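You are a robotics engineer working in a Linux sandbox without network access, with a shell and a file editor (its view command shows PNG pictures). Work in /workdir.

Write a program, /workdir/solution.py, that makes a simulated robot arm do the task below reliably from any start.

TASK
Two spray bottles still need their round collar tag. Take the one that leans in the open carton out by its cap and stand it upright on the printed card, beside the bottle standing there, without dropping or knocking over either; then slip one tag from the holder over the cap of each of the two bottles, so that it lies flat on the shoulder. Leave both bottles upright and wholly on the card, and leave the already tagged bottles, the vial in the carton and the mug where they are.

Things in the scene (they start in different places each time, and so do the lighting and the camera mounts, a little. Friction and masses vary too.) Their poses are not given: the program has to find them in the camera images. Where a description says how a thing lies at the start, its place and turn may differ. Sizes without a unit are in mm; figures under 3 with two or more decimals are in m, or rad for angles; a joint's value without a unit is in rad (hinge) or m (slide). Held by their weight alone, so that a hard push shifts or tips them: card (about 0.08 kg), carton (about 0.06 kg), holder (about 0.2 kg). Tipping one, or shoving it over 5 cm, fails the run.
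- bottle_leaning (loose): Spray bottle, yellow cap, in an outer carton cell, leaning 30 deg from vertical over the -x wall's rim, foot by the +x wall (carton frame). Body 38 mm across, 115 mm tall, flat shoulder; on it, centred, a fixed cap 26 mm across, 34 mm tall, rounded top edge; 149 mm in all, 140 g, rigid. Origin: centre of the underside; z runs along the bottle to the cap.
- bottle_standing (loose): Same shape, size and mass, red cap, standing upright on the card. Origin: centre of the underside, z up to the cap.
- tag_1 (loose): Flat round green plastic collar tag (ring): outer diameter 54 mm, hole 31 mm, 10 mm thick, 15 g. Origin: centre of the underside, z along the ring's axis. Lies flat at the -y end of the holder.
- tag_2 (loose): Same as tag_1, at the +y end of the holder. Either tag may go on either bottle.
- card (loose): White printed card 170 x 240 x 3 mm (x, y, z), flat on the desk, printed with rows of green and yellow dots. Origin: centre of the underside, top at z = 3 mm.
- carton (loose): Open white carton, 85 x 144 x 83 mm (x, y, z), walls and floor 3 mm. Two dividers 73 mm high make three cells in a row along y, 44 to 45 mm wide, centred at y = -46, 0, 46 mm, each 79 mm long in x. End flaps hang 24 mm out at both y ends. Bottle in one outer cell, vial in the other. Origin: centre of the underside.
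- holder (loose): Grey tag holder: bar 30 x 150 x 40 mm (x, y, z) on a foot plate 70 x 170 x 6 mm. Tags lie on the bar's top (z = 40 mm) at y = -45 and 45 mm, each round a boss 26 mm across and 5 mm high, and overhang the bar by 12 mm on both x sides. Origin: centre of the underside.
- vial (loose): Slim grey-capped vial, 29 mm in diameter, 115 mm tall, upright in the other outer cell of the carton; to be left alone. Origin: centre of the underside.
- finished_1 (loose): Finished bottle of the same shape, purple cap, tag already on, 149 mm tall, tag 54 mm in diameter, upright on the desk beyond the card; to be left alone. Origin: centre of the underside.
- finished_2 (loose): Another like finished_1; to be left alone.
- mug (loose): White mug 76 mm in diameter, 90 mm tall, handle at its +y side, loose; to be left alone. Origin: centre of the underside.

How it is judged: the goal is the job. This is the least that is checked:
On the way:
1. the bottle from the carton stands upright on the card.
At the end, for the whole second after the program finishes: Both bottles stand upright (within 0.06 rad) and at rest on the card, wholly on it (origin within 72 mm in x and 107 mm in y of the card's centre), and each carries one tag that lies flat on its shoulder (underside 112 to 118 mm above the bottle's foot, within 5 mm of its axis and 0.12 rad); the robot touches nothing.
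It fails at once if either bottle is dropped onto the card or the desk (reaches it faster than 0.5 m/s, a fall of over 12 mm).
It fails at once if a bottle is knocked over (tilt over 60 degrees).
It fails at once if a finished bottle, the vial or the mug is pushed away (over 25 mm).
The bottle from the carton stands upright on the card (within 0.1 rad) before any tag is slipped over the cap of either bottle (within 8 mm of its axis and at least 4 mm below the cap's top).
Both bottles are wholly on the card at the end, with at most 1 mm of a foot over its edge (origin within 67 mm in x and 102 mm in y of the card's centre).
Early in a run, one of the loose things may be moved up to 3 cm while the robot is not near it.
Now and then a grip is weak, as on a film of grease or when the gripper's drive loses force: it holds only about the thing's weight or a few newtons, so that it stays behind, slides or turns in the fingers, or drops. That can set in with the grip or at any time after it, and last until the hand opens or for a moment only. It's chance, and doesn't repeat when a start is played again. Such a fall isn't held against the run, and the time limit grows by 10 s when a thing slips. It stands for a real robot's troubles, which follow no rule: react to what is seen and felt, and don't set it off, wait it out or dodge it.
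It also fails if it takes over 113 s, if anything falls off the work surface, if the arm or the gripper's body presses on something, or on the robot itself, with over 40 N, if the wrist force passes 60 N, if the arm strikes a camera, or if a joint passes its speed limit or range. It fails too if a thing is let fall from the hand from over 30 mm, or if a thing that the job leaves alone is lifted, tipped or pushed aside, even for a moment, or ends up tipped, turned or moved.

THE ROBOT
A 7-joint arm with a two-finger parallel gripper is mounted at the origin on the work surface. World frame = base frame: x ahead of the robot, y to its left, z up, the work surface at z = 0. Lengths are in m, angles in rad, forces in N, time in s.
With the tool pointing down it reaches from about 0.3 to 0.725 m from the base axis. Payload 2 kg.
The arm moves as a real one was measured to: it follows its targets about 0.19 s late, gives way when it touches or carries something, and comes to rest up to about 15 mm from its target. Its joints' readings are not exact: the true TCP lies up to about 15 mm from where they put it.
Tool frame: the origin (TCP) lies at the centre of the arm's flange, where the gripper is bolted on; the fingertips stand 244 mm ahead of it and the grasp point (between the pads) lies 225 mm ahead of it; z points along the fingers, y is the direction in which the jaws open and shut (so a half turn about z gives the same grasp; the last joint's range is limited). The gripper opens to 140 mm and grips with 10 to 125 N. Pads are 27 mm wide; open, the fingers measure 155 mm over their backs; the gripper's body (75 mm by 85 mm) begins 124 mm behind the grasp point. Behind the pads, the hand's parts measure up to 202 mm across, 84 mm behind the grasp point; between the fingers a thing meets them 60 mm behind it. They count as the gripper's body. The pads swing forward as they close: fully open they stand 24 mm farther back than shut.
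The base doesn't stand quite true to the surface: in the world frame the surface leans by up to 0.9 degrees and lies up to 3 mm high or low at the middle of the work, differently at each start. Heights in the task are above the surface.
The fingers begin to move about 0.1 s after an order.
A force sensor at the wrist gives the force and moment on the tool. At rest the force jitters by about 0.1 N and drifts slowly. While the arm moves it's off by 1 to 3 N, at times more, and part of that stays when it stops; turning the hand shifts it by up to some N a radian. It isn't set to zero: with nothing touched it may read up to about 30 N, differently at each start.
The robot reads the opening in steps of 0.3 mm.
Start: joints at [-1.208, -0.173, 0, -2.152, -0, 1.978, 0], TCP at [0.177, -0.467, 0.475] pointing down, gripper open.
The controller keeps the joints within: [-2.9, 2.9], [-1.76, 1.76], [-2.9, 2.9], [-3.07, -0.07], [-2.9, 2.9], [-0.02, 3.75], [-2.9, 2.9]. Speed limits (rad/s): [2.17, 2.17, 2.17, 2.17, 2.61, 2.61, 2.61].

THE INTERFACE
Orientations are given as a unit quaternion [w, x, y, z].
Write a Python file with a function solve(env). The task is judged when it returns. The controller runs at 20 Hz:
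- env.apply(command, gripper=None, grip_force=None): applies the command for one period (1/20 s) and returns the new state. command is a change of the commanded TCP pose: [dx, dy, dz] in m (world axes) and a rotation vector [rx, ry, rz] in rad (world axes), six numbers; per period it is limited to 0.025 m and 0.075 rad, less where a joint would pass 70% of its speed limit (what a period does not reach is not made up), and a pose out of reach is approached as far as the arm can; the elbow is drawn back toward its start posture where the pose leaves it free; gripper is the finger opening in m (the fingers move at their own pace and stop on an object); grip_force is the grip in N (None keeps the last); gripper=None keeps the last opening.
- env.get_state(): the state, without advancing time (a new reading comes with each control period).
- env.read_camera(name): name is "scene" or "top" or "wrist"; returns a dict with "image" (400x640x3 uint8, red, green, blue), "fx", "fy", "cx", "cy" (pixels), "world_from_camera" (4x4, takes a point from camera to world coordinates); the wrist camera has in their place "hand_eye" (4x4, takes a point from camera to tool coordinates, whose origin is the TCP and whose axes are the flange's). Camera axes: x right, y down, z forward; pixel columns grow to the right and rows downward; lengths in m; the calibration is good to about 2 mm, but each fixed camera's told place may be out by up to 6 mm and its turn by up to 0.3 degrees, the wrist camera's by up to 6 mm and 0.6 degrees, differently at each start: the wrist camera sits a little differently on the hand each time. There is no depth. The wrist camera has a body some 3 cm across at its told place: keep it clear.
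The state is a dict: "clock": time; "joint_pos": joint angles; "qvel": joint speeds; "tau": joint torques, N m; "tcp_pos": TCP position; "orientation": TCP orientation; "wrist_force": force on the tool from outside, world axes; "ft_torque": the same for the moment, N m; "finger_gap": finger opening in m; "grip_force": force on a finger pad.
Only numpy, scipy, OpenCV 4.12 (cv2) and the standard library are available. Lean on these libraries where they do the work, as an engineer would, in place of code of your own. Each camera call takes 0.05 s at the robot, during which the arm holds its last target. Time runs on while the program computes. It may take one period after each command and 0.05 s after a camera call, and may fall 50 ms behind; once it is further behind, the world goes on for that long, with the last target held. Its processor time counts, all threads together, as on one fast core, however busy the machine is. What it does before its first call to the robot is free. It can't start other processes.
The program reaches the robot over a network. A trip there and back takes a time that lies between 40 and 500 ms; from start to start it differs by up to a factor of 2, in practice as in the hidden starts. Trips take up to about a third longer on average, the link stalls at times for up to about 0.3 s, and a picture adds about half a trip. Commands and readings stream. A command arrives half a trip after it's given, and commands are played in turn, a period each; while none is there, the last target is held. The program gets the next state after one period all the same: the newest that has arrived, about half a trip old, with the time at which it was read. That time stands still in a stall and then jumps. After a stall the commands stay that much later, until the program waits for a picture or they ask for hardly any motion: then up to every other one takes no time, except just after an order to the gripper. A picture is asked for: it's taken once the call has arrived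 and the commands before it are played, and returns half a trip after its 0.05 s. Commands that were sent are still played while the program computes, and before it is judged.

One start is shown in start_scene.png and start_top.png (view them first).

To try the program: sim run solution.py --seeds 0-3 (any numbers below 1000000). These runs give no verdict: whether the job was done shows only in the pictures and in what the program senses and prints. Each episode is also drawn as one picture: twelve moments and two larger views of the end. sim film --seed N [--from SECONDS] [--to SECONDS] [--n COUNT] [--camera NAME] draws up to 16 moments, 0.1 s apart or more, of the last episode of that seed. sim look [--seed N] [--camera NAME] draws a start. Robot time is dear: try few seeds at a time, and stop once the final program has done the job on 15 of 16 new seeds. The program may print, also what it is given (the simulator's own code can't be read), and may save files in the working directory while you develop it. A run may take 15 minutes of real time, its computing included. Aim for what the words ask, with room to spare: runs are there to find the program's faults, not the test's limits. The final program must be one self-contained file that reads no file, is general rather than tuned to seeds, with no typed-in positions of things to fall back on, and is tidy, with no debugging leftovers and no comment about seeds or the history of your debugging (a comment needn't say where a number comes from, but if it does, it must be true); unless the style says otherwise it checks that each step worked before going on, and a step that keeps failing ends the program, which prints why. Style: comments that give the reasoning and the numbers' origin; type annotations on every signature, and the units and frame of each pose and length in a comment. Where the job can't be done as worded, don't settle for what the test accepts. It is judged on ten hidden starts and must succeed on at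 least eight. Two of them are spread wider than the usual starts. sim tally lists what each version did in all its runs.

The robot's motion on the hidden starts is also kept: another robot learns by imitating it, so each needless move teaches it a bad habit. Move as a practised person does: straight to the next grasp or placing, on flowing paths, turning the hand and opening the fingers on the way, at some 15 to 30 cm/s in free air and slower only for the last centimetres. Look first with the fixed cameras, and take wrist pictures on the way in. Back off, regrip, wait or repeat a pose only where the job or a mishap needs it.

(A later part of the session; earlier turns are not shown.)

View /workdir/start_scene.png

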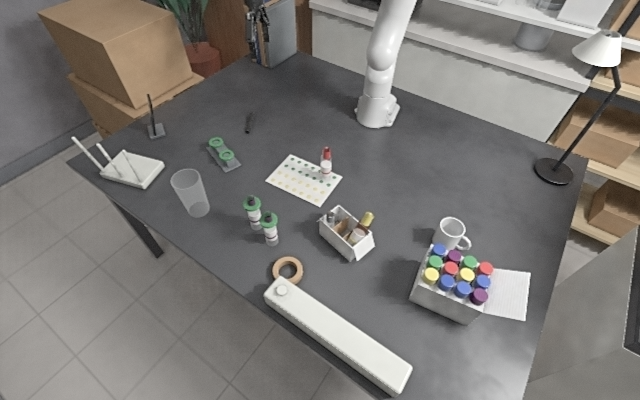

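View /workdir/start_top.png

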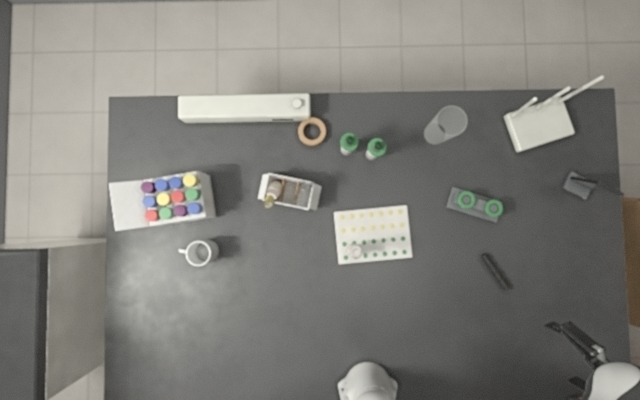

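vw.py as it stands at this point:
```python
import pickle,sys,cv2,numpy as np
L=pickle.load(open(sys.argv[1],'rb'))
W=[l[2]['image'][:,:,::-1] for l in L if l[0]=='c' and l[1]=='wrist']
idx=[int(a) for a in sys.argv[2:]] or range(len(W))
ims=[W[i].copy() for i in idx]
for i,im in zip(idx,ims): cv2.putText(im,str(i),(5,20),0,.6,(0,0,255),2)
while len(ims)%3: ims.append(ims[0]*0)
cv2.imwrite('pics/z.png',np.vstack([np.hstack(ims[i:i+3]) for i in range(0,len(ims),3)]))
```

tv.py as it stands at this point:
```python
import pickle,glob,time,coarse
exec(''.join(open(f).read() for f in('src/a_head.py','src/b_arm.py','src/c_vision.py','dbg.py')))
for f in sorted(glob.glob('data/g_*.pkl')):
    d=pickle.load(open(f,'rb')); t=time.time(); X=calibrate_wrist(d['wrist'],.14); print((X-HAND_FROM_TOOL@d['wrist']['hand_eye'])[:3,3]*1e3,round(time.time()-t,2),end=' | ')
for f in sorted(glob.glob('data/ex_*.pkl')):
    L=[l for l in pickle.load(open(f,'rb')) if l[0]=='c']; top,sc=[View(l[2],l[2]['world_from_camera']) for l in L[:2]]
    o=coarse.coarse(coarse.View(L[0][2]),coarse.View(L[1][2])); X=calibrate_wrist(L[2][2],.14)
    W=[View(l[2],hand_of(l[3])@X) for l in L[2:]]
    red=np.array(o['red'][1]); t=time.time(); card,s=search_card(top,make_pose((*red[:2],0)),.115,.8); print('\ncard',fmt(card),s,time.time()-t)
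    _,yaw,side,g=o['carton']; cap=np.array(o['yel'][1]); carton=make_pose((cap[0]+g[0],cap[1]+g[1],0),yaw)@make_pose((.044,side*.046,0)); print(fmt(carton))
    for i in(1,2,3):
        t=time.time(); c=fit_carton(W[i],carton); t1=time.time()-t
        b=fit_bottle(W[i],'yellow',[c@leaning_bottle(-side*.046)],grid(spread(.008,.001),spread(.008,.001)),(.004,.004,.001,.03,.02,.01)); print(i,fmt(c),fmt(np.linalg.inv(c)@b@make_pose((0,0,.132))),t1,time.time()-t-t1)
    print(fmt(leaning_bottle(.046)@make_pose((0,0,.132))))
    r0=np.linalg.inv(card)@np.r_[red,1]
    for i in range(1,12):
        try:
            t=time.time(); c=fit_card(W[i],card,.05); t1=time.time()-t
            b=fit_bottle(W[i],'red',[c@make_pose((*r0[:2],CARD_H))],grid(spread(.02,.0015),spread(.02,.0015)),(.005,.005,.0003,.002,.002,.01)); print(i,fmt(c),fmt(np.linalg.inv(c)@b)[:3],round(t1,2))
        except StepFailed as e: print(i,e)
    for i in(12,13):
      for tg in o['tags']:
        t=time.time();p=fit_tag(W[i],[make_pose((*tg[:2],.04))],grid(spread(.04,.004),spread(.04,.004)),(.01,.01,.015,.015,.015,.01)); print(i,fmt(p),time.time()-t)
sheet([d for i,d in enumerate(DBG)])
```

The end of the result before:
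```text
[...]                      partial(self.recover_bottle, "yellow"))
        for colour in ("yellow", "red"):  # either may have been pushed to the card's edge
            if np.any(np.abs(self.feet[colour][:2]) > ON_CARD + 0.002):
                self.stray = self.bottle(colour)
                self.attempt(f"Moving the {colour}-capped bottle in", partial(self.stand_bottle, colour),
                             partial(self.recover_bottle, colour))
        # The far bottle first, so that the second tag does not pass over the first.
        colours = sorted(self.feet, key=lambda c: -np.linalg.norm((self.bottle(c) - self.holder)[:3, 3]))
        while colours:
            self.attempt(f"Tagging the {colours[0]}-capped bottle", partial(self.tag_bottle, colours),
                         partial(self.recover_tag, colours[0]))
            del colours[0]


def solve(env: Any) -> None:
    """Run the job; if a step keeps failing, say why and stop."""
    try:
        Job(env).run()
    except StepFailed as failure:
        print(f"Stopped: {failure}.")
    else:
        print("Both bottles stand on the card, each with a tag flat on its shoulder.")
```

```bash
cd /workdir; cat > t1.py <<'E'
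exec(open('lib.py').read())
for f,L,C in logs():
    print(f)
    for i,c in enumerate(C):
        print('  ',i,c[0],c[3][0] if c[0]=='fit_bottle' else '', None if c[4] is None else fmt(c[4]))
E
python t1.py | head -150; python vw.py data/r_1799221122210.pkl; cp pics/z.png pics/a.png;  python vw.py data/r_1799221158874.pkl 1 2 3 4 5 6; cp pics/z.png pics/b.png; python vw.py data/r_1799221019783.pkl 1 2 3 4 5 6; cp pics/z.png pics/c.png
```

View /workdir/pics/a.png

View /workdir/pics/b.png

View /workdir/pics/c.png

```text
data/r_1799221008828.pkl
   0 fit_carton  [ 682.9 -192.8   -1.5   20.5   -0.3    0. ]
   1 fit_bottle yellow [ 689.5 -139.4   11.1   20.5  -31.1    0.5]
   2 fit_bottle yellow [557.7  55.2  30.8  21.6   0.9   0.2]
   3 fit_card  [529.9  89.8  -2.5  -2.9  -1.1   0. ]
   4 fit_bottle red [544.2 136.4   0.5  -2.9  -1.1   0.1]
   5 fit_card  [530.6  89.9   1.   -2.9  -1.2   0. ]
   6 fit_bottle yellow [574.2  45.2   4.7  -2.9  -1.3   0.1]
   7 fit_tag  [585.5 311.1  40.6  -2.9  -1.1   0.3]
   8 fit_tag  [569.2  45.  176.2  81.7  -2.   -1.7]
   9 fit_card  [528.3  88.2  -3.4  -2.9  -0.7  -0.1]
   10 fit_card  [529.7  88.7  -1.7  -2.9  -0.9  -0.1]
   11 fit_tag  [571.3  43.  115.9  -2.9  -3.    2.7]
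   12 fit_tag  [563.1 397.8  44.9  -2.9  -1.   -0.2]
   13 fit_tag  [540.1 136.4 169.3 102.8  -2.   -0.8]
   14 fit_card  [530.2  89.2  -0.8  -2.9  -1.   -0. ]
   15 fit_card  [531.   90.7   1.6  -2.9  -1.1  -0. ]
   16 fit_tag  [544.6 135.1 119.3  -2.9  -1.4   3.5]
data/r_1799221010299.pkl
   0 fit_carton  [ 512.  -195.    -3.1   13.4   -0.8   -1.8]
   1 fit_bottle yellow [ 546.1 -233.8   11.6   14.5  -31.3   -2. ]
   2 fit_bottle yellow [572.4 130.1  32.7  10.9   0.7   0.2]
   3 fit_card  [538.   46.8  -0.6   1.3  -2.2  -1. ]
   4 fit_bottle red [591.   24.9   4.5   1.3  -2.1  -1.1]
   5 fit_card  [537.6  46.7  -1.5   1.3  -2.   -1. ]
   6 fit_bottle yellow [579.2 121.3   1.7   1.3  -2.1  -1. ]
   7 fit_tag  [530.7 330.5  39.8   1.3  -2.   -1.2]
   8 fit_tag  [583.   30.3 173.2 100.9   0.4  -1.4]
   9 fit_card  [535.3  45.1  -2.6   1.4  -1.5  -0.9]
   10 fit_card  [535.1  45.2  -3.2   1.4  -1.8  -0.8]
   11 fit_tag  [586.8  25.3 113.2   1.3  -2.9   5.2]
   12 fit_tag  [505.3 418.8  36.    1.4  -1.7  -0.6]
   13 fit_tag  [570.2 121.1 172.8  96.9   0.1  -2. ]
   14 fit_card  [536.5  46.1  -1.6   1.4  -1.9  -0.9]
   15 fit_card  [536.7  47.   -2.    1.3  -1.9  -0.8]
   16 fit_tag  [576.1 122.7 115.8   1.2  -4.3   6.6]
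data/r_1799221010976.pkl
   0 fit_carton  [535.4 266.9   3.8   4.1  -0.6   0.4]
   1 fit_bottle yellow [556.6 314.9  16.6   3.9 -31.2   0.6]
   2 fit_bottle yellow [590.1 -14.4  37.    5.1   1.   -0.2]
   3 fit_card  [607.6 -40.    0.8  -6.9  -0.6  -0.8]
   4 fit_bottle red [ 597.7 -115.2    4.7   -6.9   -0.6   -0.8]
   5 fit_card  [608.  -40.    2.8  -6.9  -0.5  -0.8]
   6 fit_bottle yellow [606.7 -17.9   5.4  -6.9  -0.6  -0.8]
   7 fit_tag  [ 531.1 -274.2   41.    -6.9   -0.3   -1.5]
   8 fit_tag  [604.2 -12.8 178.7 -93.2  -2.5  -0. ]
   9 fit_card  [607.5 -40.6   0.9  -7.   -0.4  -0.9]
   10 fit_card  [607.7 -41.    1.   -6.9  -0.7  -0.9]
   11 fit_tag  [606.1 -18.  117.9  -7.    0.8  -5.2]
   12 fit_tag  [ 524.2 -364.2   42.    -7.    -0.4   -1.6]
   13 fit_tag  [ 595.3 -111.3  176.4  -93.2   -0.5   -0.3]
   14 fit_card  [607.3 -41.9  -1.1  -7.   -0.5  -1.2]
   15 fit_card  [607.4 -42.    0.7  -6.9  -0.5  -1.1]
   16 fit_tag  [ 597.8 -117.   119.    -6.9   -1.6   -5.8]
data/r_1799221019783.pkl
   0 fit_carton  [641.6 189.5 -11.1   9.6   0.3   0.7]
   1 fit_bottle yellow [657.8 238.5   5.6   9.1 -31.3   0.9]
   2 fit_bottle yellow [583.8 -65.2  48.9  10.8   3.5  -0.8]
   3 fit_card  [ 604.8 -122.5   -0.3    4.5   -1.2   -1.1]
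   4 fit_bottle red [ 611.3 -161.9    3.2    4.5   -1.3   -1.1]
   5 fit_card  [ 605.4 -123.5    1.4    4.4   -1.4   -1.1]
   6 fit_bottle yellow [586.  -64.7   2.7   4.4  -1.4  -1.1]
   7 fit_tag  [ 552.5 -339.    38.1    4.4   -1.5   -0.1]
   8 fit_tag  [581.8 -59.7 174.5  81.   -1.   -2. ]
   9 fit_card  [ 603.9 -121.7   -2.5    4.4   -1.1   -0.8]
   10 fit_card  [ 604.9 -121.6    1.1    4.5   -1.2   -0.8]
   11 fit_tag  [584.6 -62.5 119.    4.4  -5.5   5.2]
   12 fit_tag  [ 535.4 -429.5   37.5    4.5   -1.4    0.3]
   13 fit_tag  [ 607.1 -156.3  175.7   81.2   -3.5   -1.5]
   14 fit_card  [ 603.  -122.5   -3.6    4.4   -0.9   -0.9]
   15 fit_card  [ 604.2 -122.5    0.1    4.6   -1.2   -0.9]
   16 fit_tag  [ 607.9 -162.1  119.1    4.6   -1.4   -0.3]
data/r_1799221105773.pkl
   0 fit_carton  [ 464.4 -377.     3.7    8.1    0.7   -1.1]
   1 fit_bottle yellow [ 480.4 -327.4   16.8    8.7  -29.6   -1.1]
   2 fit_bottle yellow [444.6  23.1  30.    6.6   0.5   0.2]
   3 fit_card  [429.6  68.1   2.7   0.3  -0.5  -1.2]
   4 fit_bottle red [444.2 110.2   4.8   0.3  -0.5  -1.1]
   5 fit_card  [432.   67.7   7.    0.3  -0.9  -0.8]
   6 fit_bottle yellow [465.9  24.   11.    0.3  -1.   -0.8]
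   7 fit_tag  [558.5 309.5  44.    0.3  -1.1  -1.5]
   8 fit_tag  [460.8  29.9 181.5 -71.   -1.1   0.5]
   9 fit_card  [428.9  68.    3.6   0.5  -0.3  -0.8]
   10 fit_card  [430.8  68.5   6.    0.3  -0.7  -0.9]
   11 fit_tag  [464.6  24.2 124.8   0.2   2.3  -3. ]
   12 fit_tag  [527.7 394.9  42.2   0.3  -0.9  -2. ]
   13 fit_tag  [440.8 115.5 181.4 -65.5  -1.5  -0.2]
   14 fit_card  [430.6  69.6   4.2   0.4  -0.5  -0.8]
   15 fit_card  [432.   70.2   6.5   0.3  -0.4  -0.6]
   16 fit_tag  [446.2 112.  125.1   0.5  -4.5  -6.3]
data/r_1799221113315.pkl
   0 fit_carton  [582.2 290.2   5.7  -8.3  -1.3   1. ]
   1 fit_bottle yellow [612.7 331.9  20.3  -8.9 -32.    1.1]
   2 fit_bottle yellow [672.1 -87.1  30.8  -6.8   0.    0.7]
   3 fit_card  [659.9 -25.3  -1.5  -1.   -1.3  -1.1]
   4 fit_bottle red [679.6 -13.2   1.5  -1.   -1.3  -1. ]
   5 fit_card  [659.7 -25.2   2.3  -1.   -1.3  -0.9]
   6 fit_bottle yellow [ 678.4 -102.     6.9   -1.    -1.5   -1. ]
   7 fit_tag  [ 504.2 -264.6   36.9   -1.1   -0.8   -2.1]
   8 fit_tag  [672.6  -7.8 175.5 -97.8  -2.4   0.6]
   9 fit_card  [659.2 -22.1   1.8  -1.1  -1.1  -0.3]
   10 fit_card  [658.4 -23.1   3.4  -1.1  -1.   -0.5]
   11 fit_tag  [677.3 -11.7 122.3  -1.1   0.   -1.4]
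   12 fit_tag  [ 491.2 -353.5   38.6   -1.1   -0.6   -1.1]
   13 fit_tag  [672.1 -96.2 174.9 -97.8  -1.8   0.7]
   14 fit_card  [659.7 -24.3  -0.6  -1.1  -1.1  -0.6]
   15 fit_card  [658.3 -23.8   1.7  -1.1  -1.   -0.6]
   16 fit_tag  [ 675.9 -100.7  120.4   -1.1   -0.8   -3.5]
data/r_1799221122210.pkl
   0 fit_carton  [536.3 261.8   3.1 -11.8  -0.2   0.8]
   1 fit_bottle yellow [551.4 212.8  15.3 -12.2 -30.9   1.5]
   2 fit_bottle yellow [664.2  39.1  31.5  -9.1   3.7  -0.1]
   3 fit_card  [654.8  65.8  -2.1  -5.5  -0.6  -0.3]
   4 fit_bottle red [704.6 110.3   1.   -5.5  -0.7  -0.2]
   5 fit_card  [654.4  66.3  -1.5  -5.5  -0.6  -0.1]
   6 fit_bottle yellow [681.4  27.7   1.8  -5.5  -0.6  -0.1]
   7 fit_tag  [ 530.  -287.4   37.2   -5.5   -0.5    0.7]
   8 fit_tag  [699.7 114.3 171.   78.3  -2.5  -0.5]
   9 fit_card  [655.2  66.   -0.4  -5.7  -0.5  -0.5]
   10 fit_card  [655.7  66.6   1.6  -5.6  -0.7  -0.3]
   11 fit_tag  [703.3 112.2 118.5  -5.6  -1.5   6.8]
   12 fit_tag  [ 510.2 -376.1   39.1   -5.6   -0.3   -0. ]
   13 fit_tag  [678.5  30.5 172.3  78.3  -1.3  -1.2]
   14 fit_card  [654.8  64.9  -2.5  -5.6  -0.1  -0.7]
   15 fit_card  [655.   64.2   1.6  -5.6  -0.5  -0.5]
   16 fit_bottle yellow None
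   17 fit_card  [653.6  62.7  -5.4  -5.6   0.   -0.8]
   18 fit_bottle yellow None
   19 fit_card  [653.3  62.7  -9.   -5.6   0.3  -0.8]
   20 fit_bottle yellow None
data/r_1799221158874.pkl
   0 fit_carton  [ 504.6 -362.     0.2   -5.4    0.8   -1.7]
   1 fit_bottle yellow [ 524.1 -409.6   14.5   -4.4  -29.7   -2. ]
   2 fit_bottle yellow [574.4   2.1  37.1  -8.1  16.6   0.2]
   3 fit_card  [631.5  44.   -0.2   3.3  -0.3  -1.5]
   4 fit_bottle red [605.2  72.8   1.7   3.3  -0.4  -1.5]
   5 fit_card  [631.3  47.7   3.    3.4  -0.3  -1.2]
   6 fit_bottle yellow None
   7 fit_bottle yellow [ 589.2  -13.1   24.2 -177.7   89.6    0.1]
   8 fit_bottle yellow [ 669.2   25.8   39.8 -117.7   -2.9    0.4]
   9 fit_card  None
   10 fit_card  None
   11 fit_card  [633.   46.1   1.    3.1  -0.6  -0.9]
   12 fit_bottle yellow [688.4  13.5   5.1   3.1  -0.5  -0.9]
   13 fit_tag  [514.4 251.7  42.7   3.    0.   -1.4]
   14 fit_tag  [682.4  13.8 172.9 -77.9  -1.3  -0.1]
   15 fit_card  [630.8  45.    0.9   3.2  -0.3  -1.2]
   16 fit_card  [631.2  45.2   2.7   3.2  -0.3  -1.2]
   17 fit_tag  [688.1  14.4 119.8   3.2  -0.8  -3.8]
   18 fit_tag  [497.3 340.7  40.8   3.2  -0.1  -1.6]
Exception ignored on flushing sys.stdout:
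BrokenPipeError: [Errno 32] Broken pipe
```

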